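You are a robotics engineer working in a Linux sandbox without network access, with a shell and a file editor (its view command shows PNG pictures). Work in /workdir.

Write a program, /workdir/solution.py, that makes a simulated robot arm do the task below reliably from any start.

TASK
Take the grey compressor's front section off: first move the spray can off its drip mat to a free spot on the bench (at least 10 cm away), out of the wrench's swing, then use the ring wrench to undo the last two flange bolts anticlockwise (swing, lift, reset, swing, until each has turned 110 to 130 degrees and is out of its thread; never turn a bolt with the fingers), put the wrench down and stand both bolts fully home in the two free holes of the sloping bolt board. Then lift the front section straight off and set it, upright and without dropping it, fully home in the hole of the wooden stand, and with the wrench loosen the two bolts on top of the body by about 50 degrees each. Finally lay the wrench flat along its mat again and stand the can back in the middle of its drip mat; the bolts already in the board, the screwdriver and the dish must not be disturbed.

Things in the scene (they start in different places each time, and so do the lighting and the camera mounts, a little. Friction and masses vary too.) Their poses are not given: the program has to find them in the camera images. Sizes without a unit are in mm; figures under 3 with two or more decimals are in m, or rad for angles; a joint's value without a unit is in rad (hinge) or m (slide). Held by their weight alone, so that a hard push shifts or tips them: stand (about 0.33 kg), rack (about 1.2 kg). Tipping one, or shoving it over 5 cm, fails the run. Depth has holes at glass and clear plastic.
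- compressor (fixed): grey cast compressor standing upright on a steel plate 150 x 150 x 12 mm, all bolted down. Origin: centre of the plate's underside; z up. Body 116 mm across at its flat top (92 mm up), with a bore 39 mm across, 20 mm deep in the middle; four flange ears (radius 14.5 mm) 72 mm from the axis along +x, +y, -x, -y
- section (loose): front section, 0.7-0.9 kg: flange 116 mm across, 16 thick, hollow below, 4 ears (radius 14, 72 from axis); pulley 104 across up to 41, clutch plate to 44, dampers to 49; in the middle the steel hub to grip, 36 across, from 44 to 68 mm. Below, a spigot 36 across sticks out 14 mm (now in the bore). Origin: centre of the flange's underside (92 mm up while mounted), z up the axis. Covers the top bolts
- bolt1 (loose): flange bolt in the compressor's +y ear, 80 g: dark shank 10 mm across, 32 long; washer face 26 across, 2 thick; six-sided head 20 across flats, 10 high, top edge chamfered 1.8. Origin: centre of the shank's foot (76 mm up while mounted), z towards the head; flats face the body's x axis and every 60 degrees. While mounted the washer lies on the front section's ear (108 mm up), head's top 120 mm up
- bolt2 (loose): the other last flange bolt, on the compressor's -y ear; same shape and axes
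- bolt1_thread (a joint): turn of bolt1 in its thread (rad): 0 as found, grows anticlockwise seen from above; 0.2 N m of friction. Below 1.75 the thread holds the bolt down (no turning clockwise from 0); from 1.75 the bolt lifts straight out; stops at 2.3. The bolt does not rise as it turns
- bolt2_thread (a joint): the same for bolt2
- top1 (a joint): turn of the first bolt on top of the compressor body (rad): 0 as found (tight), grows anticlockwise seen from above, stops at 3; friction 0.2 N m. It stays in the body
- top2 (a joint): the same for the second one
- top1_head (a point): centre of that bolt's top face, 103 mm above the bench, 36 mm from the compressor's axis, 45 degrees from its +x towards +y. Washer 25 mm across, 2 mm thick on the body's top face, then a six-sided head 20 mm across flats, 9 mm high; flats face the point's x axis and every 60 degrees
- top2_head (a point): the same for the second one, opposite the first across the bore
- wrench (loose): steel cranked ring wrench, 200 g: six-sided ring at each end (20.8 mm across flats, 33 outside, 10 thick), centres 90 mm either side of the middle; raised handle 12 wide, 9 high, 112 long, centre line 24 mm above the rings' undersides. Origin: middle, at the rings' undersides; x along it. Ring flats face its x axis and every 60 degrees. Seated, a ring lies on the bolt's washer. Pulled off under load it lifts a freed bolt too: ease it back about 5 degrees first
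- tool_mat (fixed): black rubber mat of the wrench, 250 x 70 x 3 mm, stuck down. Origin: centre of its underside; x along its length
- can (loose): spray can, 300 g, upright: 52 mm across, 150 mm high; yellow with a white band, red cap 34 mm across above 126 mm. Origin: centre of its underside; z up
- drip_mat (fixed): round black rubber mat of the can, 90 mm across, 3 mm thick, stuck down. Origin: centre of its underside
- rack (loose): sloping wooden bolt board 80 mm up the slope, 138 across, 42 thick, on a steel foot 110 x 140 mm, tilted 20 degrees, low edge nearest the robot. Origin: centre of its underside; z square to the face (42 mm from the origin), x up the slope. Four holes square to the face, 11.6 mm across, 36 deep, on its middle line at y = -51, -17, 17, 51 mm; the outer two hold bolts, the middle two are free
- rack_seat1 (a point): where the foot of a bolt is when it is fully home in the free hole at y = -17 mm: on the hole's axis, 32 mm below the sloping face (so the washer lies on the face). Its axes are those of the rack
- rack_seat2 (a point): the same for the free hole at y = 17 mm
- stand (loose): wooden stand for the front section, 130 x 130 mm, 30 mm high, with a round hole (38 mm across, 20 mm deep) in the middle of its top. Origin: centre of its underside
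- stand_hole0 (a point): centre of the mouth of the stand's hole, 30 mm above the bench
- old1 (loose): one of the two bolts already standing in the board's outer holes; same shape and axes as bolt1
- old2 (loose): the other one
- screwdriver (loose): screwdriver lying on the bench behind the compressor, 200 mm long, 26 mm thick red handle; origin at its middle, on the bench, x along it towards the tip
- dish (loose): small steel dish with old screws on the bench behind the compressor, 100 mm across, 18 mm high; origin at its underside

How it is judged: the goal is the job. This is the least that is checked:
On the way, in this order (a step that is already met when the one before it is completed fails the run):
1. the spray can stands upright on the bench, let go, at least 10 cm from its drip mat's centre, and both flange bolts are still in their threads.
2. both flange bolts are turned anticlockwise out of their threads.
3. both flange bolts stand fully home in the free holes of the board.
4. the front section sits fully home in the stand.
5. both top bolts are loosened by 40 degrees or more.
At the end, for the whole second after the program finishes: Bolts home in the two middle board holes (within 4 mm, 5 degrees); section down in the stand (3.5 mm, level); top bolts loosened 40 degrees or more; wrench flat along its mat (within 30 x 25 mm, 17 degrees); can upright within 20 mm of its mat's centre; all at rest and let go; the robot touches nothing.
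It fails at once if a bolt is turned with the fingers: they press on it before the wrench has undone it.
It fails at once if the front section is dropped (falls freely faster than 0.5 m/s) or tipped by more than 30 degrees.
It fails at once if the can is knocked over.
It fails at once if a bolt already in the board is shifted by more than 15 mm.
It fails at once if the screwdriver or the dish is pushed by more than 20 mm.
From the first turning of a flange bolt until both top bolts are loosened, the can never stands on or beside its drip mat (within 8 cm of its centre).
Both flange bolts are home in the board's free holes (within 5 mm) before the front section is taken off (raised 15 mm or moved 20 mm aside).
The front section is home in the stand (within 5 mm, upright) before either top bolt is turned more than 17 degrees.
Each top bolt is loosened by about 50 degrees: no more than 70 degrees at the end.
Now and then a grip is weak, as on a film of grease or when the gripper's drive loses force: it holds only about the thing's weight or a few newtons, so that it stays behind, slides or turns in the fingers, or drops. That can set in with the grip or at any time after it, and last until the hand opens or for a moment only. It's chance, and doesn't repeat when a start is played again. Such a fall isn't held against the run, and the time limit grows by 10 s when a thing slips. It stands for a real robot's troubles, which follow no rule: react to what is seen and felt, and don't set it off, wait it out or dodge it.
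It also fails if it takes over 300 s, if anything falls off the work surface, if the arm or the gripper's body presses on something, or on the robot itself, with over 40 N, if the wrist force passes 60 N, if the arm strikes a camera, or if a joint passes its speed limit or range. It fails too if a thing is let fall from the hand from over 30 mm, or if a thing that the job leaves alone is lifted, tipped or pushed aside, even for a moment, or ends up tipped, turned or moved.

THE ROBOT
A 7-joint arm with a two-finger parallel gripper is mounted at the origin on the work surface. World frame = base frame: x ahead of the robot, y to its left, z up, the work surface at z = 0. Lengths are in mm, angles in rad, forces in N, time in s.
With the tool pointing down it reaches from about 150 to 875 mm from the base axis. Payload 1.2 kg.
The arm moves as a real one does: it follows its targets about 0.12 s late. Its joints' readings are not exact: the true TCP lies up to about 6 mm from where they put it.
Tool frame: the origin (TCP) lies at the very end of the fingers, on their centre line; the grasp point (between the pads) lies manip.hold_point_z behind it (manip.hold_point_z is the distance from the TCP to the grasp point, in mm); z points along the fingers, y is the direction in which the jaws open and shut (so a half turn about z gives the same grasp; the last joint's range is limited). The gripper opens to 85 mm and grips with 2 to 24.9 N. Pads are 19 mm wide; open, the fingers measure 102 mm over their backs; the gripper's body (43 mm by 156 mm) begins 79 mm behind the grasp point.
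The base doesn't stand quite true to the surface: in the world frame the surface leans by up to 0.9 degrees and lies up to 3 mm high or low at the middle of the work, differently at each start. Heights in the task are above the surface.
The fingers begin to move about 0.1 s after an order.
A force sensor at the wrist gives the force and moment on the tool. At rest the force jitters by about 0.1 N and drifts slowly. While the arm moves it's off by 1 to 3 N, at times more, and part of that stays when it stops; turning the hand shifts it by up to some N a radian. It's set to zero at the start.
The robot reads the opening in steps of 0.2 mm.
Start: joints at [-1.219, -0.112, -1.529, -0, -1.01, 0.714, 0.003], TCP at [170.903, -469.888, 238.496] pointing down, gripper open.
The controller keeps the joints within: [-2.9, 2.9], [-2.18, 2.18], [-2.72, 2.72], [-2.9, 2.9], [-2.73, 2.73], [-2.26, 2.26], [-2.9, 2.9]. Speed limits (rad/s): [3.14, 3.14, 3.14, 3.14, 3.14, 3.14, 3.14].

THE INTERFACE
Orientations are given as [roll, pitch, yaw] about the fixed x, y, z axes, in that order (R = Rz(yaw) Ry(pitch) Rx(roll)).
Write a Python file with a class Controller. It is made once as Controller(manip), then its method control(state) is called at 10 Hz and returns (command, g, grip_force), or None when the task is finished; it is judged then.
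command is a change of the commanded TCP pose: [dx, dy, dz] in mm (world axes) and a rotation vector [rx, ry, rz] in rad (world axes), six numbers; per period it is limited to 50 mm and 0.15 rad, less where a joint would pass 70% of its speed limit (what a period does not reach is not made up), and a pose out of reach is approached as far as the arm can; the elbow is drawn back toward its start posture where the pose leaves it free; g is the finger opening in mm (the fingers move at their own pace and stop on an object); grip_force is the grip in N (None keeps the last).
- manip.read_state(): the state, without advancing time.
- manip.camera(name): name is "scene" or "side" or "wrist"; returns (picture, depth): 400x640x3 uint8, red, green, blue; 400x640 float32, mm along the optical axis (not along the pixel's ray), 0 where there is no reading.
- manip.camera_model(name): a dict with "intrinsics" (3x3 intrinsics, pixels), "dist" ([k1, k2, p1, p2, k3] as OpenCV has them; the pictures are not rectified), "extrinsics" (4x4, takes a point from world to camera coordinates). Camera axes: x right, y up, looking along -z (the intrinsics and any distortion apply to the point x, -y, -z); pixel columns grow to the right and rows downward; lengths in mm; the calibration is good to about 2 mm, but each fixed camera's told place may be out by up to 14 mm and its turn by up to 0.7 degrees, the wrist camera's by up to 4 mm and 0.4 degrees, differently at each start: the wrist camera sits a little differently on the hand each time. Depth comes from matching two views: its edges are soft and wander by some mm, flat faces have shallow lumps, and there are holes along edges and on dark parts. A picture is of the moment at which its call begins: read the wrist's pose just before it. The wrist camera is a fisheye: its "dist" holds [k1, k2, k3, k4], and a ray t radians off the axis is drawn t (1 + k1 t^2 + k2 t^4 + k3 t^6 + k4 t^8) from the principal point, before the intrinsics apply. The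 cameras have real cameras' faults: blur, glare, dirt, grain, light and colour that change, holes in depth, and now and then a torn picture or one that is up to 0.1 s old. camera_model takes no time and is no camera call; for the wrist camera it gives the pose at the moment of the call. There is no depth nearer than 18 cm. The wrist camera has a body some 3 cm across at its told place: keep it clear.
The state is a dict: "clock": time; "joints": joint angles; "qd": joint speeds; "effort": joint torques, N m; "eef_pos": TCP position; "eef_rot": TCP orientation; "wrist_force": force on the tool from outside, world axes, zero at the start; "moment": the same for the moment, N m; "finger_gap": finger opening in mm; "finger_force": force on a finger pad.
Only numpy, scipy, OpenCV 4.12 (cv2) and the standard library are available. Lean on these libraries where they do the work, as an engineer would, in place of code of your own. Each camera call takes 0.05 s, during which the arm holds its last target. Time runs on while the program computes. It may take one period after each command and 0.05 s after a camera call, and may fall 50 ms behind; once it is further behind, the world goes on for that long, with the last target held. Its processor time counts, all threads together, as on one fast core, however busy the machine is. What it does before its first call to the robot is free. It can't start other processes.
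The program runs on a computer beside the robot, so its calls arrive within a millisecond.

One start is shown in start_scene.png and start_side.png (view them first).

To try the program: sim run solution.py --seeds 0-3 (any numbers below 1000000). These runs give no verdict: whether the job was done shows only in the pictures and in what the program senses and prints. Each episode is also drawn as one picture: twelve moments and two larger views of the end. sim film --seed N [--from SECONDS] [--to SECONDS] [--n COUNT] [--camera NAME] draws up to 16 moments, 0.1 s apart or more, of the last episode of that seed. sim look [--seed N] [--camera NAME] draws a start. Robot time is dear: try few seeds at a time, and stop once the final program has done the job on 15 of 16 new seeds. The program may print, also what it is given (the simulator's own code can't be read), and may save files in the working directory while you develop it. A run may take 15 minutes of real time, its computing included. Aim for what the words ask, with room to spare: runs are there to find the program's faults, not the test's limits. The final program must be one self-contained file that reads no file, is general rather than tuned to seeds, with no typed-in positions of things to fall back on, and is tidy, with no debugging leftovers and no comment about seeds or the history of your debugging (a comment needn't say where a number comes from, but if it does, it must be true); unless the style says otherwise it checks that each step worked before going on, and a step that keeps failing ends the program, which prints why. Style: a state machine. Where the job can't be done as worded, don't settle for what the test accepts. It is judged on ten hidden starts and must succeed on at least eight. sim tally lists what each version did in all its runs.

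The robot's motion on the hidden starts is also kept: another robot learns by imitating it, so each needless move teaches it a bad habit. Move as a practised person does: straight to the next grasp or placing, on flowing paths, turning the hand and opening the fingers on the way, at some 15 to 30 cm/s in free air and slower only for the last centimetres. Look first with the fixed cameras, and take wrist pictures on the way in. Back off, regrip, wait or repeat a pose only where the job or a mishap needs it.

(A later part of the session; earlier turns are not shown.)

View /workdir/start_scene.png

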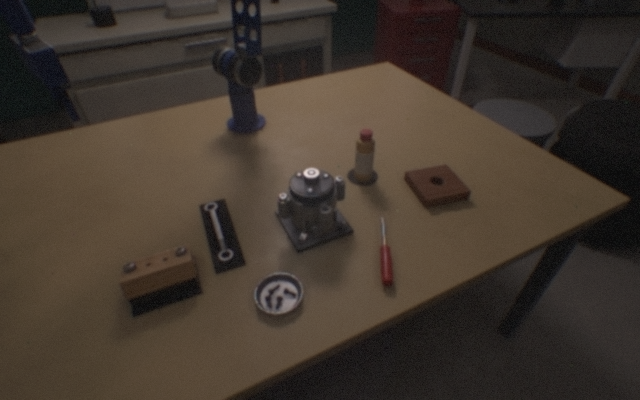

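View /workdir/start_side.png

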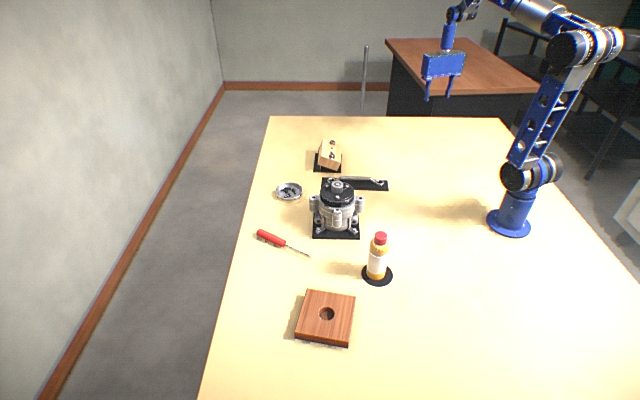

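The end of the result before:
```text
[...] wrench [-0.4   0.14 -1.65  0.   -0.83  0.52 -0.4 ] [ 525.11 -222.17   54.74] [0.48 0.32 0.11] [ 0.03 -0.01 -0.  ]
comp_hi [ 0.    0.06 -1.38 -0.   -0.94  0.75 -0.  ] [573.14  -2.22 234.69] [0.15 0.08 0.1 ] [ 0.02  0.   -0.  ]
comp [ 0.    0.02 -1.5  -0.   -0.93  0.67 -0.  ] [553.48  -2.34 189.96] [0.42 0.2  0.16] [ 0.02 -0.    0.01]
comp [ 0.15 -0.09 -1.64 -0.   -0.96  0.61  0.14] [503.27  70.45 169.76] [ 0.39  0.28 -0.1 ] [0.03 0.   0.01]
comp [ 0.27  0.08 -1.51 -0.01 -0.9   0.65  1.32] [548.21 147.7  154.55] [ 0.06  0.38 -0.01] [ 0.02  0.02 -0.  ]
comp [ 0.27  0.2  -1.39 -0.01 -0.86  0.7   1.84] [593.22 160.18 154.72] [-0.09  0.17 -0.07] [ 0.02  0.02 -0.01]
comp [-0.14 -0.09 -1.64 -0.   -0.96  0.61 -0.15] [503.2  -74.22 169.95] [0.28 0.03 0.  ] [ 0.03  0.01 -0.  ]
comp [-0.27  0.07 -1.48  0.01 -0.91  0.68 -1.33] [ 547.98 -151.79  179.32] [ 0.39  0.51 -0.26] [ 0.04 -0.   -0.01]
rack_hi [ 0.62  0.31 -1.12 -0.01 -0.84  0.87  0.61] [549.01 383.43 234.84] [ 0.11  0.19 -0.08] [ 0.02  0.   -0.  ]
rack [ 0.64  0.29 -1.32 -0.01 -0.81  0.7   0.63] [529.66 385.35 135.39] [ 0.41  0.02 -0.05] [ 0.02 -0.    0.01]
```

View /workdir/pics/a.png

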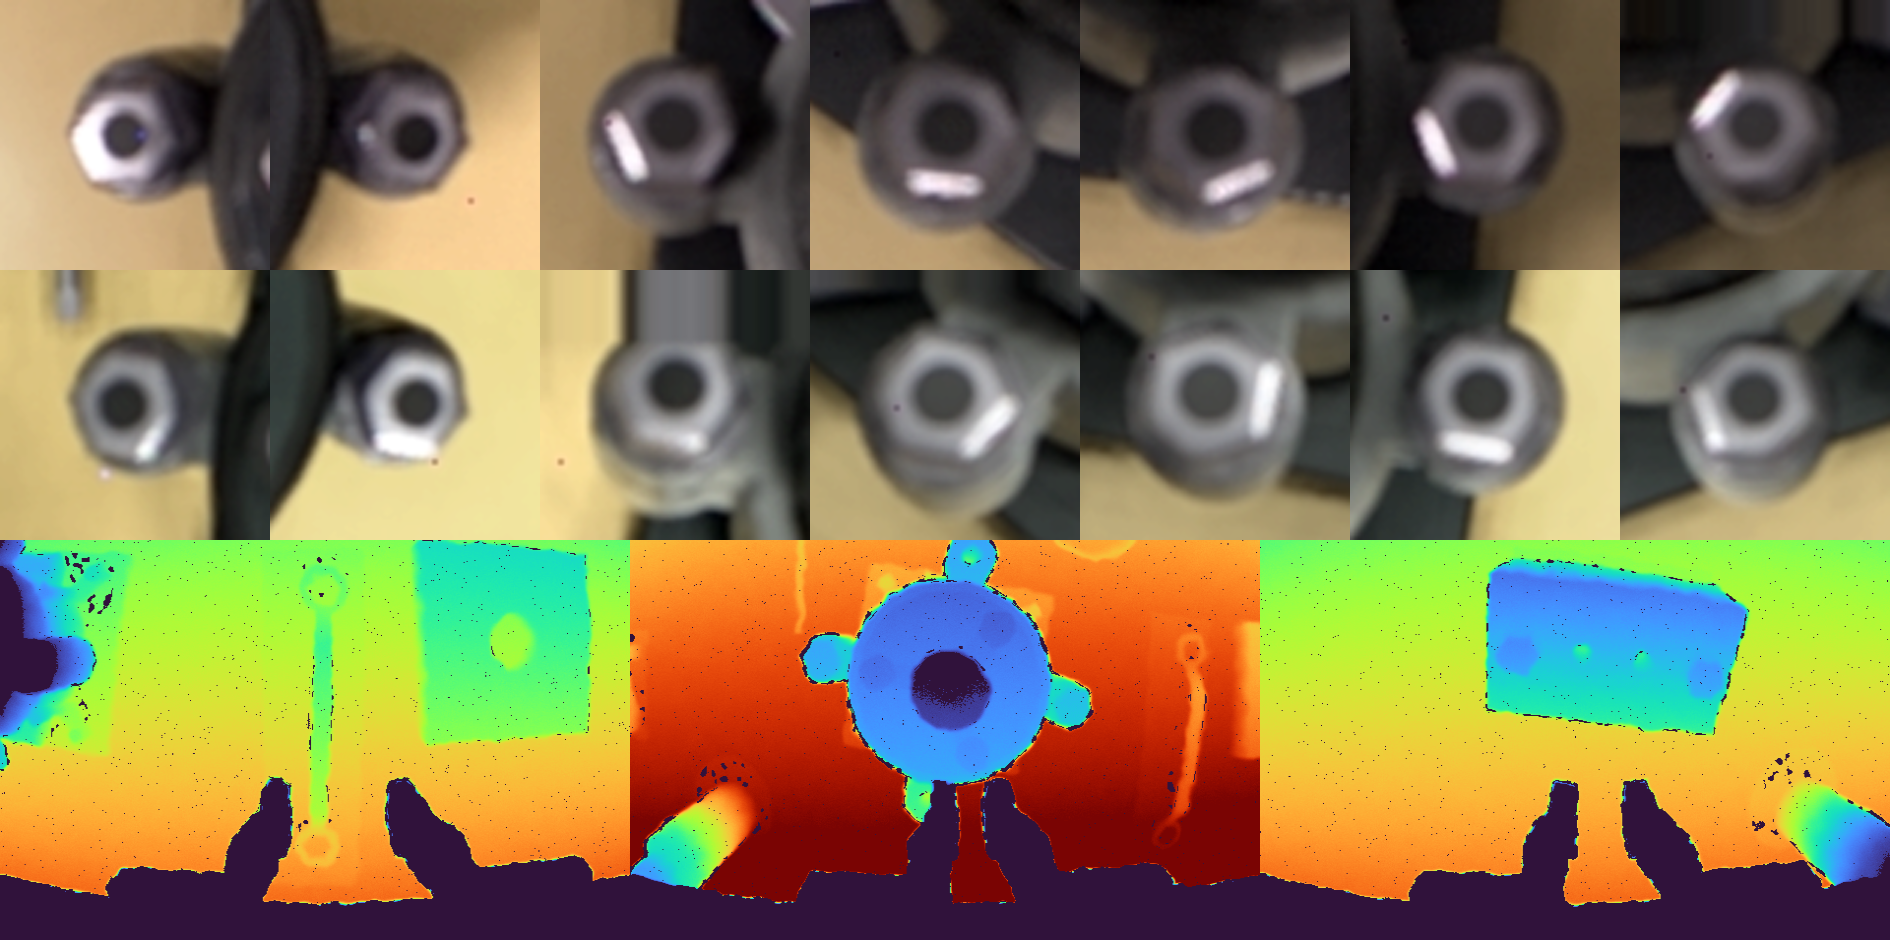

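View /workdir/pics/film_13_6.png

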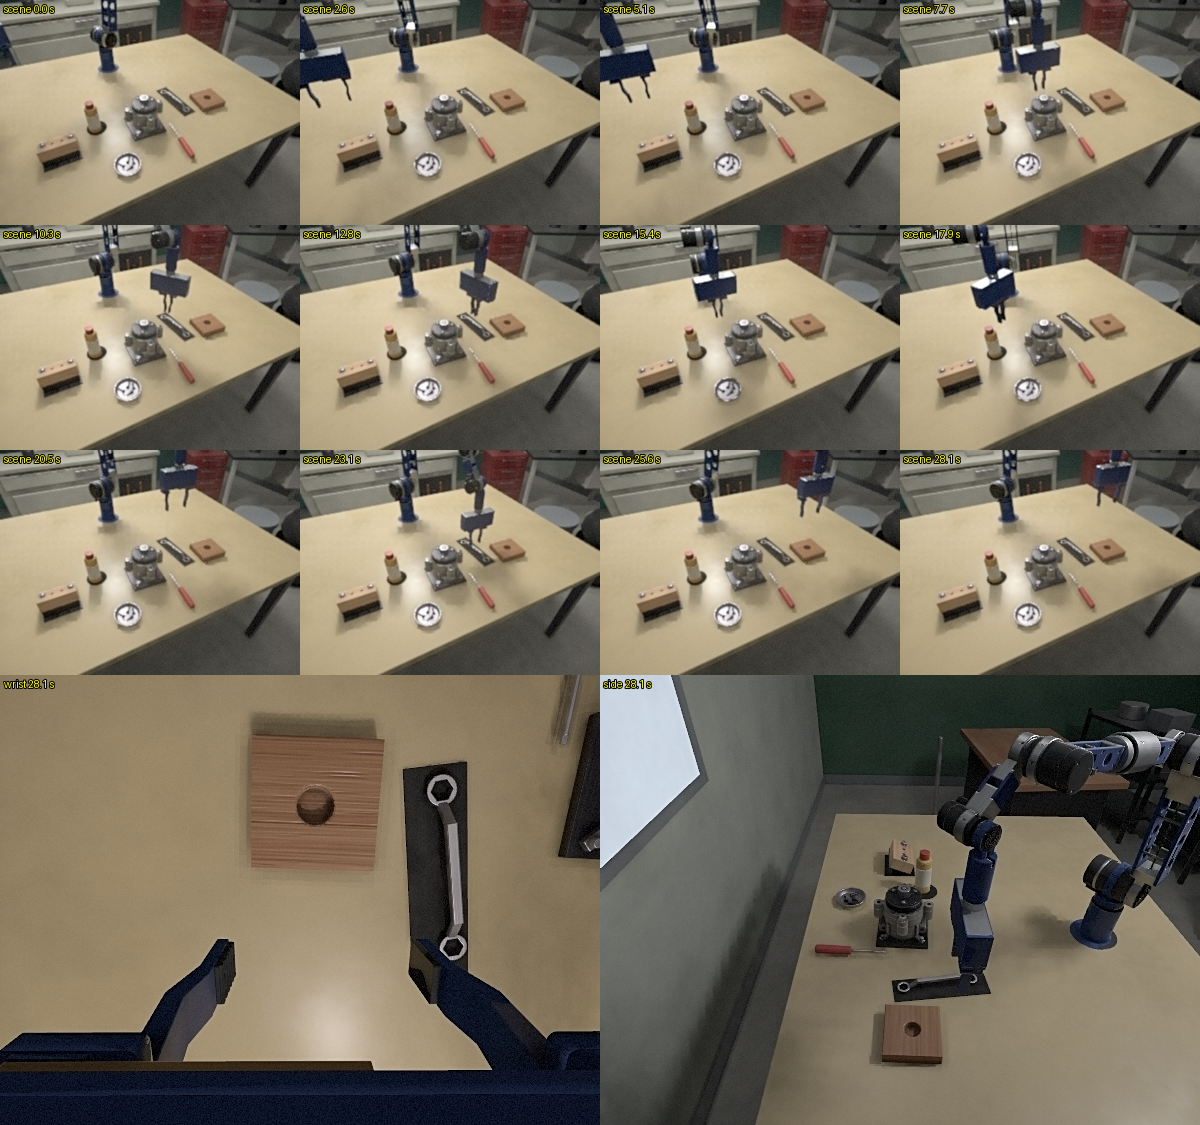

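```bash
cd /workdir; cat > dev/v4.py <<'E'
import pickle,glob,numpy as np,cv2,os
fs=sorted(glob.glob('data/g_*.pkl'),key=os.path.getmtime)
ims=[np.mean([p[0] for p in pickle.load(open(f,'rb'))['wrist'][1]],0)[...,::-1] for f in fs]
g=lambda a:(255*(a/255)**.7).astype('u1')
big=cv2.resize(g(ims[0][220:400]),None,fx=3,fy=3,interpolation=2)
big2=cv2.resize(g(ims[3][220:400]),None,fx=3,fy=3,interpolation=2)
cv2.imwrite('pics/a.png',np.vstack([big,big2]+[np.hstack([g(i[200:]) for i in ims[k:k+3]]) for k in (1,4,7)]))
E
python3 dev/v4.py
```

View /workdir/pics/a.png

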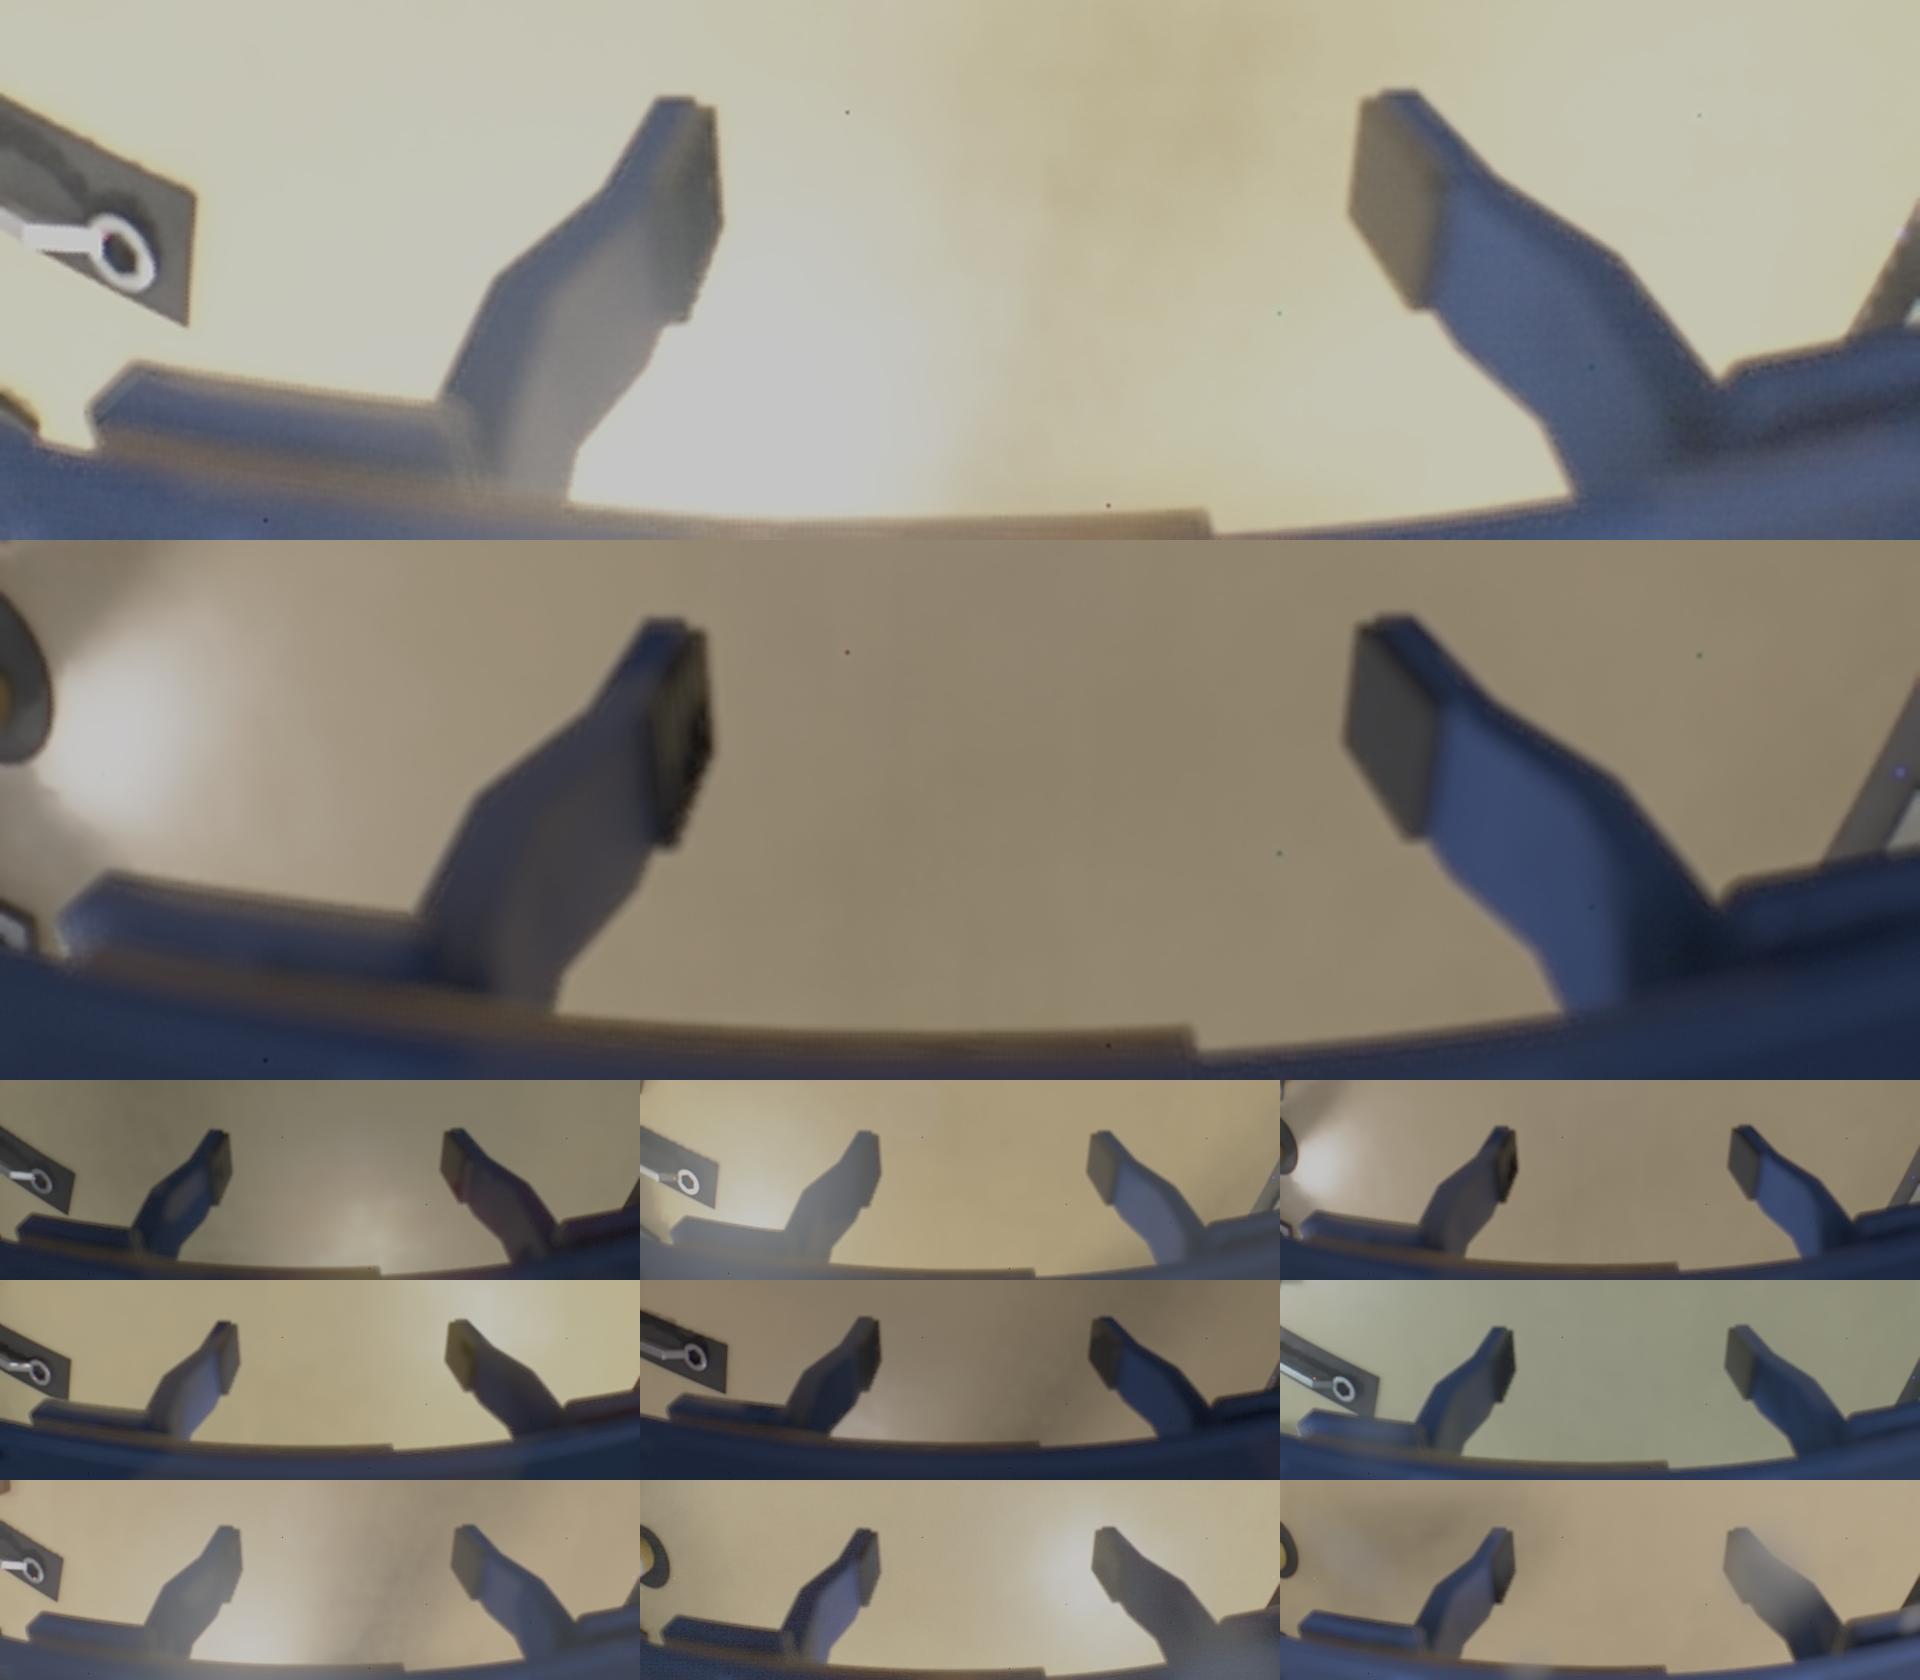

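```bash
cd /workdir; mkdir -p src; cat > src/b_geometry.py <<'E'


# ---------------------------------------------------------------- geometry

UP = np.array([0.0, 0.0, 1.0])
FLIP = np.diag([1.0, -1.0, -1.0, 1.0])      # told camera axes <-> OpenCV's
DOWN = np.diag([-1.0, 1.0, -1.0, 1.0])      # tool pointing down, its camera on the +x side


def pose_of(position=(0, 0, 0), rotvec=(0, 0, 0)):
    pose = np.eye(4)
    pose[:3, :3] = cv2.Rodrigues(np.array(rotvec, float))[0]
    pose[:3, 3] = position
    return pose


def upright(position, yaw=0.0):
    return pose_of(position, (0, 0, yaw))


def hand_pose(position, heading):
    """Tool pointing down; `heading` is the direction from the fingers to the wrist camera."""
    return upright(position, heading) @ DOWN


def shifted(pose, offset):
    return pose_of(offset) @ pose


def apply(pose, points):
    return np.asarray(points, float) @ pose[:3, :3].T + pose[:3, 3]


def turn_between(start, end):
    """Rotation vector, in world axes, from one pose's orientation to another's."""
    return Rotation.from_matrix(end[:3, :3] @ start[:3, :3].T).as_rotvec()


def bearing(vector):
    return float(np.arctan2(vector[1], vector[0]))


def yaw_of(pose):
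    return bearing(pose[:3, 0])


def heading_of(hand):
    return bearing(-hand[:3, 0])


def tilt_of(pose):
    return float(np.arccos(np.clip(pose[2, 2], -1, 1)))


def along(angle):
    return np.stack([np.cos(angle), np.sin(angle), 0 * angle], -1)


def wrap(angle, period=2 * np.pi):
    return (angle + period / 2) % period - period / 2


def nearest(angle, wanted, period):
    """The angle equivalent to `angle`, modulo `period`, that lies nearest to `wanted`."""
    return wanted + wrap(angle - wanted, period)


def fit_plane(points, chosen, bands):
    """Coefficients of z = a x + b y + c, refitted to the points within ever narrower bands."""
    basis = np.c_[points[:, :2], np.ones(len(points))]
    for band in bands:
        plane = np.linalg.lstsq(basis[chosen], points[chosen, 2], rcond=None)[0]
        chosen = np.abs(points[:, 2] - basis @ plane) < band
    return plane


def rectangle(points):
    """Centre, length, width and direction of the smallest rectangle round points seen from above."""
    centre, (a, b), angle = cv2.minAreaRect(points[:, :2].astype(np.float32))
    return np.array(centre), max(a, b), min(a, b), (angle if a >= b else angle + 90) * DEG


# An outline is an array of rows (x, y, z, tx, ty, tz, shade): a point on an edge, the edge's
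# direction, and +1 / -1 if the side to its left is the brighter / darker one (0 if not known).

def polyline(corners, shade=0, spacing=3.0, trim=1.5):
    rows = []
    corners = np.array(corners, float)
    for start, end in zip(corners[:-1], corners[1:]):
        length = norm(end - start)
        tangent = (end - start) / length
        for s in np.linspace(trim, length - trim, max(2, int(length / spacing))):
            rows.append([*(start + s * tangent), *tangent, shade])
    return np.array(rows)


def circle(centre, radius, shade=0, count=32, span=(0, 2 * np.pi)):
    angles = span[0] + (np.arange(count) + 0.5) / count * (span[1] - span[0])
    return np.c_[centre + radius * along(angles), along(angles + np.pi / 2), np.full(count, shade)]


def hexagon(centre, flats, shade=0):
    corners = centre + flats / np.sqrt(3) * along((30 + 60 * np.arange(7)) * DEG)
    return polyline(corners, shade, spacing=1.5, trim=2.0)


def box(half_x, half_y, z, shade=0):
    signs = ((1, 1), (-1, 1), (-1, -1), (1, -1), (1, 1))
    return polyline([(sx * half_x, sy * half_y, z) for sx, sy in signs], shade, spacing=6.0, trim=4.0)
E
cat > src/c_view.py <<'E'


# ---------------------------------------------------------------- pictures

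Fit = namedtuple("Fit", "pose support")     # support: share of the outline that lies on an edge


class Lens:
    """A camera's projection, and the rays of a thinned-out grid of its pixels."""

    def __init__(self, model, stride):
        self.matrix, self.dist = np.array(model["intrinsics"]), np.array(model["dist"], float)
        self.fisheye = len(self.dist) == 4
        self.stride = stride
        grid = np.stack(np.meshgrid(np.arange(0.0, 640, stride), np.arange(0.0, 400, stride)), -1)
        undistort = cv2.fisheye.undistortPoints if self.fisheye else cv2.undistortPoints
        flat = undistort(grid.reshape(-1, 1, 2), self.matrix, self.dist).reshape(-1, 2)
        self.rays = np.c_[flat, np.ones(len(flat))]

    def project(self, points):
        flat = points[:, :2] / np.maximum(points[:, 2:], 1.0)
        if self.fisheye:
            return cv2.fisheye.distortPoints(flat[:, None], self.matrix, self.dist)[:, 0]
        rays = np.c_[flat, np.ones(len(flat))]
        return cv2.projectPoints(rays, np.zeros(3), np.zeros(3), self.matrix, self.dist)[0][:, 0]


class View:
    """One picture with its depth, the camera's pose and, for the wrist camera, the hand's."""

    def __init__(self, lens, camera, picture, depth, hand=None, gap=None):
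        self.lens, self.camera, self.picture, self.depth = lens, camera, picture, depth
        self.hand, self.gap = hand, gap

    @cached_property
    def image(self):
        return cv2.GaussianBlur(cv2.medianBlur(self.picture, 3).astype(np.float32), (0, 0), 0.8)

    @cached_property
    def cloud(self):
        depth = self.depth[::self.lens.stride, ::self.lens.stride].ravel()
        points = apply(self.camera, self.lens.rays[depth > 0] * depth[depth > 0, None])
        if self.hand is None:
            return points
        return points[self.hidden[::self.lens.stride, ::self.lens.stride].ravel()[depth > 0] == 0]

    @cached_property
    def hidden(self):
        """Mask of the pixels that the gripper covers."""
        mask = np.zeros(self.depth.shape, np.uint8)
        if self.hand is not None:
            for block in gripper_blocks(self.gap):
                self._cover(mask, apply(self.hand, block))
        return mask

    def _cover(self, mask, points):
        hull = cv2.convexHull(self.project(points).astype(np.int32))
        cv2.fillConvexPoly(mask, hull, 1)
        cv2.polylines(mask, [hull], True, 1, 7)

    def hide(self, points):
        """Also ignore the pixels covered by the convex hull of these points."""
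        self._cover(self.hidden, points)

    def project(self, points):
        points = np.asarray(points, float)
        local = (points.reshape(-1, 3) - self.camera[:3, 3]) @ self.camera[:3, :3]
        return self.lens.project(local).reshape(points.shape[:-1] + (2,))

    def sees(self, pixels):
        column, row = np.rint(pixels).astype(int).T
        inside = (column > 2) & (column < 637) & (row > 2) & (row < 397)
        return inside & (self.hidden[row.clip(0, 399), column.clip(0, 639)] == 0)

    def colours(self, pixels):
        return cv2.remap(self.image, pixels.astype(np.float32), None, cv2.INTER_LINEAR,
                         borderMode=cv2.BORDER_REPLICATE)

    def rectify(self, pose, half, cell):
        """Grey picture of a square in the x-y plane of `pose`: x along its rows, y down its columns."""
        ticks = np.arange(-round(half / cell), round(half / cell) + 1) * cell
        x, y = np.meshgrid(ticks, ticks)
        return self.colours(self.project(apply(pose, np.stack([x, y, 0 * x], -1)))).mean(2)

    def edges(self, outline, pose, reach):
        """Search `reach` pixels to each side of an outline: edge pixels, their normals and weights."""
        pixels = self.project(apply(pose, outline[:, :3]))
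        tangents = self.project(apply(pose, outline[:, :3] + 0.1 * outline[:, 3:6])) - pixels
        tangents /= norm(tangents, axis=1, keepdims=True) + 1e-12
        normals = np.c_[tangents[:, 1], -tangents[:, 0]]
        steps = np.arange(-reach - 2, reach + 3)
        lines = pixels[:, None] + steps[:, None] * normals[:, None]
        profile = np.log(sum(self.colours(lines + k * tangents[:, None]) for k in (-1.5, 0, 1.5)) / 3 + 60)
        slope = (profile[:, 2:] - profile[:, :-2]) / 2
        shade = outline[:, 6:]
        strength = np.where(shade == 0, np.sqrt((slope ** 2).mean(2)), shade * slope.mean(2))
        inner = strength[:, 1:-1]
        peaks = inner * (inner >= strength[:, :-2]) * (inner >= strength[:, 2:])
        best = (peaks * np.exp(-0.5 * (steps[2:-2] / reach) ** 2)).argmax(1)
        rows = np.arange(len(best))
        before, top, after = (strength[rows, best + k] for k in range(3))
        fraction = np.clip(0.5 * (after - before) / np.maximum(2 * top - before - after, 1e-9), -0.5, 0.5)
        found = pixels + (best - reach + fraction)[:, None] * normals
        weights = np.clip((peaks[rows, best] - 0.003) / 0.012, 0, 1) * self.sees(found)
        return found, normals, np.where(self.sees(pixels), weights, np.nan)

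    def fit(self, outline, guess, slack, reaches=(10, 5, 3)):
        """Move a pose until its outline lies on the picture's edges.

        `slack` is how far the guess may be off along and about its own axes (0 keeps one fixed).
        """
        slack = np.array(slack, float)
        free = np.flatnonzero(slack)
        axes = np.diag(slack)[free]

        def posed(x):
            change = x @ axes
            return guess @ pose_of(change[:3], change[3:])

        x = np.zeros(len(free))
        for reach in reaches:
            found, normals, weights = self.edges(outline, posed(x), reach)
            visible = np.count_nonzero(~np.isnan(weights))
            weights = np.nan_to_num(weights)
            trials = [apply(posed(x + step), outline[:, :3]) for step in np.r_[[0 * x], 1e-3 * np.eye(len(x))]]
            misses = ((self.project(trials) - found) * normals).sum(2)
            jacobian, step = (misses[1:] - misses[0]).T / 1e-3, 0 * x
            for scale in np.geomspace(reach, 0.8, 6):
                w = weights / (1 + ((misses[0] + jacobian @ step) / scale) ** 2) ** 2
                step = -np.linalg.solve(jacobian.T * w @ jacobian + np.eye(len(x)), jacobian.T @ (w * misses[0]) + x)
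            x = x + step
        on_edge = np.abs(misses[0] + jacobian @ step) < 1.5
        return Fit(posed(x), np.count_nonzero(on_edge & (weights > 0.2)) / max(visible, len(outline) / 4))
E
cat > dev/head.py <<'E'
from collections import namedtuple
from functools import cached_property
import cv2,pickle,glob,os,time
import numpy as np
from numpy.linalg import inv, norm
from scipy import ndimage
from scipy.spatial.transform import Rotation
DEG=np.pi/180
np.set_printoptions(suppress=True,linewidth=200,precision=2)
E
cat > dev/fing.py <<'E'
for f in ('dev/head.py','src/b_geometry.py','src/c_view.py'): exec(open(f).read())
from scipy.optimize import least_squares
fs=sorted(glob.glob('data/g_*.pkl'),key=os.path.getmtime)
obs=[];M=[]
def hand(st):
    T=np.eye(4);T[:3,:3]=Rotation.from_euler('xyz',st['eef_rot']).as_matrix();T[:3,3]=st['eef_pos'];return T
for i,f in enumerate(fs):
    d=pickle.load(open(f,'rb'));m,ims=d['wrist'];M.append(inv(hand(d['st']))@inv(m['extrinsics'])@FLIP)
    obs.append((i,d['st']['finger_gap'],ims[0][0]))
    s=f.replace('g_','s_')
    if os.path.exists(s):
        for j,p in enumerate(pickle.load(open(s,'rb'))[1]):
            if j in (8,10,11) or p[0]=='rack': obs.append((i,p[1]['finger_gap'],p[3]));M0=inv(hand(p[1]))@inv(p[2]['extrinsics'])@FLIP
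print(M0.round(4).tolist())
lens=Lens(m,2)
def back(u,v,x=None,z=None):
    r=cv2.fisheye.undistortPoints(np.array([[[(u+.5)/3-.5,(v+.5)/3-.5+220]]]),lens.matrix,lens.dist).ravel();r=M0[:3,:3]@np.r_[r,1];o=M0[:3,3]
    t=(x-o[0])/r[0];p=o+t*r;return np.array([p[0],-p[1]-42.27,p[2]])
# right finger (-y) picks
segs=[[(1385,90,-10.5),(1415,90,-10.5)],[(1420,93,-10.5),(1497,175,-10.5)],[(1500,177,-10.5),(1620,255,-10.5)],[(1623,258,-10.5),(1716,380,-10.5)],
 [(1572,490,10.5),(1540,425,10.5)],[(1537,420,10.5),(1457,350,10.5)],[(1408,306,9.5),(1349,214,9.5)],[(1348,210,9.5),(1362,100,-9.5)],[(1742,360,-14),(1915,322,-14)]]
S0=np.array([[back(*a),back(*b)] for a,b in segs]);print(S0)
S=S0.copy();C=np.zeros((len(fs),6));u=np.linspace(.15,.85,10)[:,None]
def outl(S,gap):
    o=[]
    for sd in(-1,1):
        for a,b in S:
            P=(a+u*(b-a)+[0,gap/2,0])*[1,sd,1];t=(b-a)*[1,sd,1];o.append(np.c_[P,np.tile(t/norm(t),(10,1)),np.full(10,-sd)])
    return np.vstack(o)
views=[View(lens,M0,im,np.zeros((400,640))) for _,_,im in obs]
cam=lambda c:M0@pose_of(c[:3],c[3:]*DEG)
bias=np.zeros(len(obs))
for it,reach in enumerate((14,8,4,3)):
    E=[]
    for (i,g,_),v in zip(obs,views):
        v.camera=cam(C[i]);E.append(v.edges(outl(S,g),np.eye(4),reach))
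    def res(x):
        S=x[:S0.size].reshape(S0.shape);C=x[S0.size:S0.size+60].reshape(-1,6);b=x[S0.size+60:];r=[]
        for (i,g,_),v,(f,n,w),bb in zip(obs,views,E,b):
            v.camera=cam(C[i]);o=outl(S,g);r.append((((v.project(o[:,:3])-f)*n).sum(1)+bb*o[:,6])*np.nan_to_num(w))
        d=S-S0;t=S0[:,1]-S0[:,0];t/=norm(t,axis=1)[:,None]
        return np.concatenate(r+[d.ravel()*.02,(d*t[:,None]).sum(2).ravel()*.1,(C/[2,2,2,.2,.2,.2]).ravel()*.4,b*.5])
    o=least_squares(res,np.r_[S.ravel(),C.ravel(),bias],loss='soft_l1',f_scale=.7,max_nfev=12)
    S=o.x[:S0.size].reshape(S0.shape);C=o.x[S0.size:S0.size+60].reshape(-1,6);bias=o.x[S0.size+60:];print(np.median(abs(o.fun)))
print(S.reshape(-1,6));print(C);print(norm(C[:,:3],axis=1),bias)
pickle.dump((S,C,M0),open('data/fing.pkl','wb'))
E
time python3 dev/fing.py
```

```text
[[-0.0008, 0.9697, 0.2441, -65.5389], [-1.0, -0.0011, 0.001, 10.3129], [0.0012, -0.2441, 0.9697, -150.7048], [0.0, 0.0, 0.0, 1.0]]
[[[-10.5    0.63  -9.19]
  [-10.5    4.64  -9.49]]

 [[-10.5    4.93 -10.59]
  [-10.5    5.13 -35.65]]

 [[-10.5    5.27 -36.2 ]
  [-10.5   10.48 -55.41]]

 [[-10.5   10.49 -56.05]
  [-10.5    8.56 -77.84]]

 [[ 10.5    6.05 -64.57]
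  [ 10.5    7.15 -53.38]]

 [[ 10.5    7.19 -52.44]
  [ 10.5    3.26 -37.53]]

 [[  9.5   -0.04 -28.68]
  [  9.5   -0.3   -3.78]]

 [[  9.5   -0.09  -2.57]
  [ -9.5   -2.57  -9.85]]

 [[-14.     8.53 -80.42]
  [-14.    29.1  -79.73]]]
0.6933348506090466
0.30700762172535523
0.2429172579770319
0.02816240611947679
[[ -6.52   3.26   7.9  -13.73   4.59 -14.23]
 [ -8.33   7.98 -11.01  -8.8    8.22 -39.64]
 [ -9.39  13.51 -34.18  -6.76  14.79 -54.28]
 [ -8.11  12.52 -59.74  -8.5   11.63 -75.14]
 [ 10.15   5.46 -64.63  11.67   8.84 -53.49]
 [  8.03   7.57 -64.57   8.77   3.23 -42.62]
 [  8.73   0.12 -26.66   7.48  -0.44  -1.16]
 [ 14.11  -0.59  -8.03 -15.66   0.21   0.45]
 [ -2.     9.44 -61.93  -0.5   30.37 -59.7 ]]
[[-1.78 -2.41  0.74 -0.13  0.59  0.26]
 [ 2.84 -0.91 -0.55  0.13  0.26  0.12]
 [-0.1  -2.47 -1.39 -0.02  0.12 -0.13]
 [-0.56  0.99  0.39  0.24  0.51  0.04]
 [ 0.45  1.01 -1.83 -0.25  0.16  0.31]
 [-0.43  2.46  0.03 -0.32  0.05 -0.1 ]
 [ 1.21  1.33 -0.7   0.4   0.29  0.12]
 [-1.22 -0.26  0.44 -0.17  0.16 -0.02]
 [-0.87 -0.19  2.2   0.12  0.2   0.18]
 [ 0.69 -0.53 -0.01  0.04  0.47 -0.43]]
[3.08 3.04 2.84 1.2  2.14 2.5  1.93 1.32 2.38 0.87] [0.64 0.97 1.25 0.75 0.93 0.68 0.93 0.61 0.61 0.99 0.62 0.78 0.79 0.79 0.8  1.21 0.9  0.72 0.84 0.94 0.74 1.36]

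real	1m16.995s
user	1m47.807s
sys	0m1.820s
```

```bash
cd /workdir; python3 - <<'E'
s=open('dev/fing.py').read()
s=s[:s.index('bias=np.zeros')]+'''
bias=np.zeros(len(obs))+.8
def mk(p):
    return np.array([[[-9.5,3.5,0],[-9.5,7.5,0]],[[-p[0],p[1],-2],[-p[0],p[2],-28]],[[-p[0],p[3],-33],[-p[0],p[4],-50]],[[-p[0],p[5],-55],[-p[0],p[6],-73]],
     [[p[0],p[7],-65],[p[0],p[8],-55]],[[p[0],p[9],-51],[p[0],p[10],-38]],[[p[11],0,-26],[p[11],0,-3]],[[7.5,0,0],[-7.5,0,0]],[[p[12],14,p[13]],[p[12],30,p[13]]]])
p0=np.array([9.5,8,8,8,13,13,12,7,7,7,3,8.4,-14,-80]);p=p0.copy();n=len(p)
for it,reach in enumerate((14,10,6,4,3,3)):
    E=[]
    for (i,g,_),v in zip(obs,views):
        v.camera=cam(C[i]);E.append(v.edges(outl(mk(p),g),np.eye(4),reach))
    def res(x):
        S=mk(x[:n]);C=x[n:n+60].reshape(-1,6);b=x[n+60:];r=[]
        for (i,g,_),v,(f,nn,w),bb in zip(obs,views,E,b):
            v.camera=cam(C[i]);o=outl(S,g);r.append((((v.project(o[:,:3])-f)*nn).sum(1)-bb*o[:,6])*np.nan_to_num(w))
        return np.concatenate(r+[(x[:n]-p0)*.02,(C/[2,2,2,.2,.2,.2]).ravel()*.4,b*.5])
    x=np.r_[p,C.ravel(),bias];r=res(x);J=np.array([(res(x+e*1e-4)-r)/1e-4 for e in np.eye(len(x))]).T;d=0*x;N=180*len(obs)
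    for sc in np.geomspace(reach,.6,8):
        w=1/(1+((r+J@d)/sc)**2);w[N:]=1;d=-np.linalg.solve(J.T*w@J,J.T@(w*r))
    x+=d;p=x[:n];C=x[n:n+60].reshape(-1,6);bias=x[n+60:];r=res(x)[:N].reshape(len(obs),18,10);print(np.median(abs(r),(0,2)))
print(mk(p).reshape(-1,6));print(C);print(norm(C[:,:3],axis=1),C.mean(0),bias)
pickle.dump((mk(p),C,M0),open('data/fing.pkl','wb'))
'''
open('dev/fing.py','w').write(s)
E
time python3 dev/fing.py | tail -32
```

```text

 [[  9.5   -0.09  -2.57]
  [ -9.5   -2.57  -9.85]]

 [[-14.     8.53 -80.42]
  [-14.    29.1  -79.73]]]
[0.11 0.39 0.45 0.34 0.2  0.51 0.23 0.2  1.41 0.3  0.18 0.64 0.36 0.05 0.37 0.34 0.57 0.34]
[0.15 0.29 0.38 0.29 0.09 0.37 0.22 0.17 3.07 0.23 0.15 0.6  0.17 0.   0.33 0.23 0.39 3.19]
[0.13 0.1  0.15 0.21 0.12 0.18 0.2  0.14 0.   0.22 0.25 0.22 0.16 0.   0.13 0.2  0.33 0.  ]
[0.16 0.1  0.12 0.16 0.09 0.22 0.19 0.19 0.23 0.16 0.16 0.17 0.13 0.   0.19 0.29 0.44 0.29]
[0.15 0.1  0.11 0.14 0.08 0.19 0.19 0.13 0.   0.17 0.22 0.12 0.11 0.   0.13 0.19 0.36 0.34]
[0.14 0.1  0.13 0.15 0.08 0.17 0.19 0.13 0.   0.19 0.23 0.12 0.14 0.   0.12 0.18 0.34 0.09]
[[ -9.5    3.5    0.    -9.5    7.5    0.  ]
 [ -8.8    7.67  -2.    -8.8    7.82 -28.  ]
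 [ -8.8    9.76 -33.    -8.8   14.19 -50.  ]
 [ -8.8   12.7  -55.    -8.8   11.26 -73.  ]
 [  8.8    5.85 -65.     8.8    6.19 -55.  ]
 [  8.8    7.29 -51.     8.8    4.21 -38.  ]
 [  7.98   0.   -26.     7.98   0.    -3.  ]
 [  7.5    0.     0.    -7.5    0.     0.  ]
 [ 20.23  14.   -28.18  20.23  30.   -28.18]]
[[-1.45 -2.94  2.28 -0.05  0.49  0.31]
 [ 3.19 -2.24  2.08 -0.03  0.18  0.22]
 [-0.32 -3.57  0.87 -0.16  0.17 -0.24]
 [-0.36 -0.99  3.91 -0.11  0.45  0.08]
 [ 0.59  1.26 -0.96  0.05  0.1   0.28]
 [-0.55  2.47  1.22 -0.09  0.07 -0.2 ]
 [ 1.95 -0.7   2.97  0.06  0.11  0.35]
 [-1.11 -1.54  3.12 -0.32  0.14  0.02]
 [-1.07 -1.56  4.84 -0.08  0.28  0.15]
 [ 1.99 -1.88  2.44 -0.12  0.1  -0.08]]
[3.99 4.42 3.69 4.05 1.69 2.81 3.62 3.66 5.2  3.67] [ 0.29 -1.17  2.28 -0.08  0.21  0.09] [-0.69 -1.28 -1.58 -1.26 -0.95 -0.82 -1.08 -0.75 -0.77 -1.14 -0.86 -0.91 -0.92 -0.92 -1.21 -1.5  -1.23 -1.15 -1.14 -1.27 -1.02 -1.47]

real	0m9.747s
user	0m11.384s
sys	0m1.266s
```

```bash
cd /workdir; cat > dev/t1.py <<'E'
for f in ('dev/head.py','src/b_geometry.py','src/c_view.py'): exec(open(f).read())
from scipy.optimize import least_squares
def gripper_blocks(gap):
    blocks=[[(x,y,z) for x in (-22,22) for y in (y0,y0+40) for z in (-88,-110)] for y0 in (-80,-40,0,40)]
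    for side in (-1,1):
        blocks.append([(x,side*(gap/2+y),z) for x in (-9.5,9.5) for y,z in ((0,0),(8,0),(0,-28),(14,-52),(5,-90),(13,-90))])
        blocks.append([(x,side*(gap/2+y),z) for x in (-15,15) for y in (5,36) for z in (-78,-95)])
    return blocks
def hand(st):
    T=np.eye(4);T[:3,:3]=Rotation.from_euler('xyz',st['eef_rot']).as_matrix();T[:3,3]=st['eef_pos'];return T
def dark_spot(view,pose,radius,reach):
    cell=radius/9
    grey=np.log(cv2.GaussianBlur(view.rectify(pose,reach+2*radius,cell),(0,0),1.2)+20)
    n=len(grey)-36
    def at(r,a):
        x,y=np.rint(18+r*along(a)[:2]).astype(int);return grey[y:y+n,x:x+n]
    A=np.arange(12)*30*DEG
    inner=np.array([at(5,a) for a in A]);steps=np.sort(np.array([at(13,a) for a in A])-inner,0)
    score=steps[:6].mean(0)-inner.std(0)
    r,c=np.unravel_index(score.argmax(),score.shape)
    return pose@pose_of(((c-n//2)*cell,(r-n//2)*cell,0)),score[r,c]
def hex_angle(view,centre):
    angles=np.arange(0,360,1.5)*DEG;ap=np.arange(6.8,11.3,.4);ac=np.linspace(-4.2,4.2,9)
    pts=centre+ap[None,:,None,None]*along(angles)[:,None,None]+ac[None,None,:,None]*along(angles+np.pi/2)[:,None,None]-np.clip(ap-8.2,0,1.8)[None,:,None,None]*UP
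    g=np.log(view.colours(view.project(pts.reshape(len(angles),-1,3))).mean(2)+40).reshape(pts.shape[:3])
    sl=np.diff(g,axis=1);e=np.maximum(sl.mean(2)**2-sl.var(2),0).sum(1)**.5
    s=ndimage.gaussian_filter1d(e.reshape(6,-1).sum(0),1.5,mode='wrap');k=s.argmax();a,b,c=s[k-1],s[k],s[(k+1)%40]
    return (k+.5*(c-a)/(2*b-a-c))*1.5,b/np.median(s)
if __name__=='__main__':
  S,C,M0=pickle.load(open('data/fing.pkl','rb'))
  fs=sorted(glob.glob('data/g_*.pkl'),key=os.path.getmtime)
  for i,f in enumerate(fs):
    f=f.replace('g_','s_')
    if not os.path.exists(f): continue
    log,pics,o=pickle.load(open(f,'rb'));lens=Lens(pics[0][2],2);B={}
    for j,(tag,st,m,im,dp) in enumerate(pics):
        v=View(lens,inv(m['extrinsics'])@FLIP@pose_of(C[i,:3]-[0,-.5,2],C[i,3:]*DEG),im,dp,hand(st),st['finger_gap'])
        P=v.cloud[::5];pl=fit_plane(P,abs(P[:,2])<15,(5,2.5,1.5));print(j,tag,pl[:2]/DEG,'%.2f'%(pl@[*st['eef_pos'][:2],1]),'%.2f'%(pl@[*o['comp'],1]),end=' ')
        if tag[:4]=='comp':
            for sd in (1,-1):
                g=np.r_[o['comp']+[0,72*sd],0] if sd not in B else B[sd].copy();g[2]=120+pl@[*g[:2],1]
                if not v.sees(v.project(g[None]))[0]: print(' '*45,end='');continue
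                t=time.time();T,sc=dark_spot(v,upright(g),4.5,30 if sd not in B else 6)
                F=v.fit(circle(0,4.5,-1,24),T,(2,2,0,0,0,0),(3,2));B.setdefault(sd,F.pose[:3,3])
                print('|',F.pose[:3,3],'%.2f %.2f'%(sc,F.support),'%.1f %.1f'%hex_angle(v,F.pose[:3,3]),'%.3f'%(time.time()-t),end='')
        print()
E
python3 dev/t1.py
```

```text
0 start [-0.09 -0.23] 9.46 6.97 
1 stand_hi [-0.1   0.05] 6.41 6.68 
2 stand [-0.05  0.08] 6.93 7.36 
3 wrench_hi [-0.1   0.11] 6.10 6.39 
4 wrench [-0.03  0.1 ] 6.28 6.63 
5 wrench [ 0.06 -0.05] 6.64 6.53 
6 comp_hi [-0.3   0.21] 4.90 4.81 | [607.89  76.26 125.07] 0.42 1.00 51.8 1.1 0.024| [581.61 -65.58 124.54] 0.46 1.00 48.2 1.1 0.017
7 comp [-0.33  0.2 ] 5.16 4.94 | [608.01  76.   125.12] 0.44 1.00 49.4 1.2 0.016| [581.68 -65.83 124.78] 0.48 1.00 51.1 1.2 0.011
8 comp [-0.31  0.2 ] 5.24 4.52 | [607.68  75.7  124.7 ] 0.47 1.00 54.8 1.2 0.016| [581.3  -65.86 124.35] 0.35 1.00 48.2 1.3 0.012
9 comp [-0.41  0.3 ] 4.67 3.59 | [607.3   75.67 123.87] 0.45 1.00 49.0 1.2 0.015                                             
10 comp [-0.41  0.32] 4.46 3.58 | [607.3   75.67 123.89] 0.47 1.00 49.5 1.2 0.015                                             
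11 comp [-0.15  0.13] 5.73 5.66 | [608.62  75.85 125.79] 0.35 1.00 52.2 1.1 0.015| [582.37 -65.96 125.54] 0.46 1.00 51.4 1.1 0.010
12 comp [-0.18  0.09] 5.66 5.77                                              | [582.8 -66.1 125.7] 0.46 1.00 50.2 1.1 0.015
13 rack_hi [-0.55  0.29] 4.31 1.98 
14 rack [-0.6   0.28] 4.61 2.05 
0 start [0.44 0.69] -4.12 4.76 
1 rack_hi [0.37 0.96] -2.61 4.26 
2 rack [0.38 0.98] -2.79 4.40 
3 wrench_hi [0.37 1.02] -1.08 3.83 
4 wrench [0.37 1.01] -1.19 3.56 
5 wrench [0.5  0.95] -1.18 3.49 
6 comp_hi [0.17 1.15] 1.95 2.08 | [596.3   87.14 123.53] 0.36 0.92 54.3 1.1 0.022| [583.16 -55.94 120.64] 0.43 1.00 50.7 1.1 0.017
7 comp [0.14 1.13] 1.84 2.02 | [596.6   86.74 123.67] 0.39 0.67 54.4 1.2 0.016| [583.13 -56.2  120.82] 0.44 1.00 51.1 1.2 0.010
8 comp [0.13 1.14] 2.57 1.41 | [595.79  86.67 123.07] 0.38 1.00 53.3 1.2 0.016| [582.52 -55.76 120.2 ] 0.30 1.00 51.8 1.2 0.011
9 comp [0.1  1.22] 3.55 0.53 | [595.7   86.72 122.31] 0.39 1.00 56.2 1.2 0.017                                             
10 comp [0.11 1.24] 3.91 0.49 | [595.76  86.42 122.3 ] 0.39 1.00 55.1 1.3 0.016                                             
11 comp [0.24 1.09] 0.77 2.54 | [596.68  86.05 124.13] 0.29 1.00 55.0 1.2 0.016| [583.38 -56.87 121.36] 0.45 1.00 54.0 1.2 0.011
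12 comp [0.26 1.01] -0.05 2.88                                              | [583.71 -57.19 121.76] 0.45 0.88 54.9 1.2 0.016
13 stand_hi [-0.08  1.22] 6.73 -0.84 
14 stand [-0.11  1.22] 6.41 -1.33 
0 start [-0.33  0.16] 9.32 8.17 
1 rack_hi [-0.34  0.22] 6.15 7.28 
2 rack [-0.33  0.23] 5.80 6.88 
3 comp_hi [-0.56  0.44] 6.46 6.28 | [586.91  69.18 126.83] 0.43 1.00 0.0 1.1 0.019| [579.17 -73.83 125.73] 0.49 1.00 54.2 1.1 0.016
4 comp [-0.56  0.44] 6.38 6.01 | [587.03  68.96 126.7 ] 0.45 1.00 58.5 1.2 0.014| [579.32 -73.87 125.67] 0.49 1.00 54.8 1.2 0.011
5 comp [-0.59  0.49] 6.84 5.31 | [586.27  69.51 126.07] 0.52 1.00 0.1 1.2 0.014| [578.45 -73.19 124.92] 0.38 1.00 50.3 1.1 0.011
6 comp [-0.68  0.71] 6.55 4.20 | [586.14  69.68 125.27] 0.53 1.00 55.2 1.1 0.014                                             
7 comp [-0.63  0.8 ] 6.32 4.09 | [586.35  69.78 125.27] 0.51 1.00 58.3 1.1 0.014                                             
8 comp [-0.47  0.44] 6.49 6.33 | [587.02  68.12 127.  ] 0.34 1.00 2.0 1.2 0.014| [579.47 -74.46 125.97] 0.51 1.00 57.6 1.2 0.011
9 comp [-0.23  0.29] 6.12 6.70                                              | [580.21 -75.15 126.44] 0.47 1.00 58.5 1.2 0.014
10 wrench_hi [-0.66  0.49] 7.95 4.55 
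11 wrench [-0.62  0.52] 7.46 4.27 
12 wrench [-0.54  0.57] 7.13 3.89 
13 stand_hi [-0.8   0.49] 8.05 3.98 
14 stand [-0.77  0.45] 8.00 3.60
```

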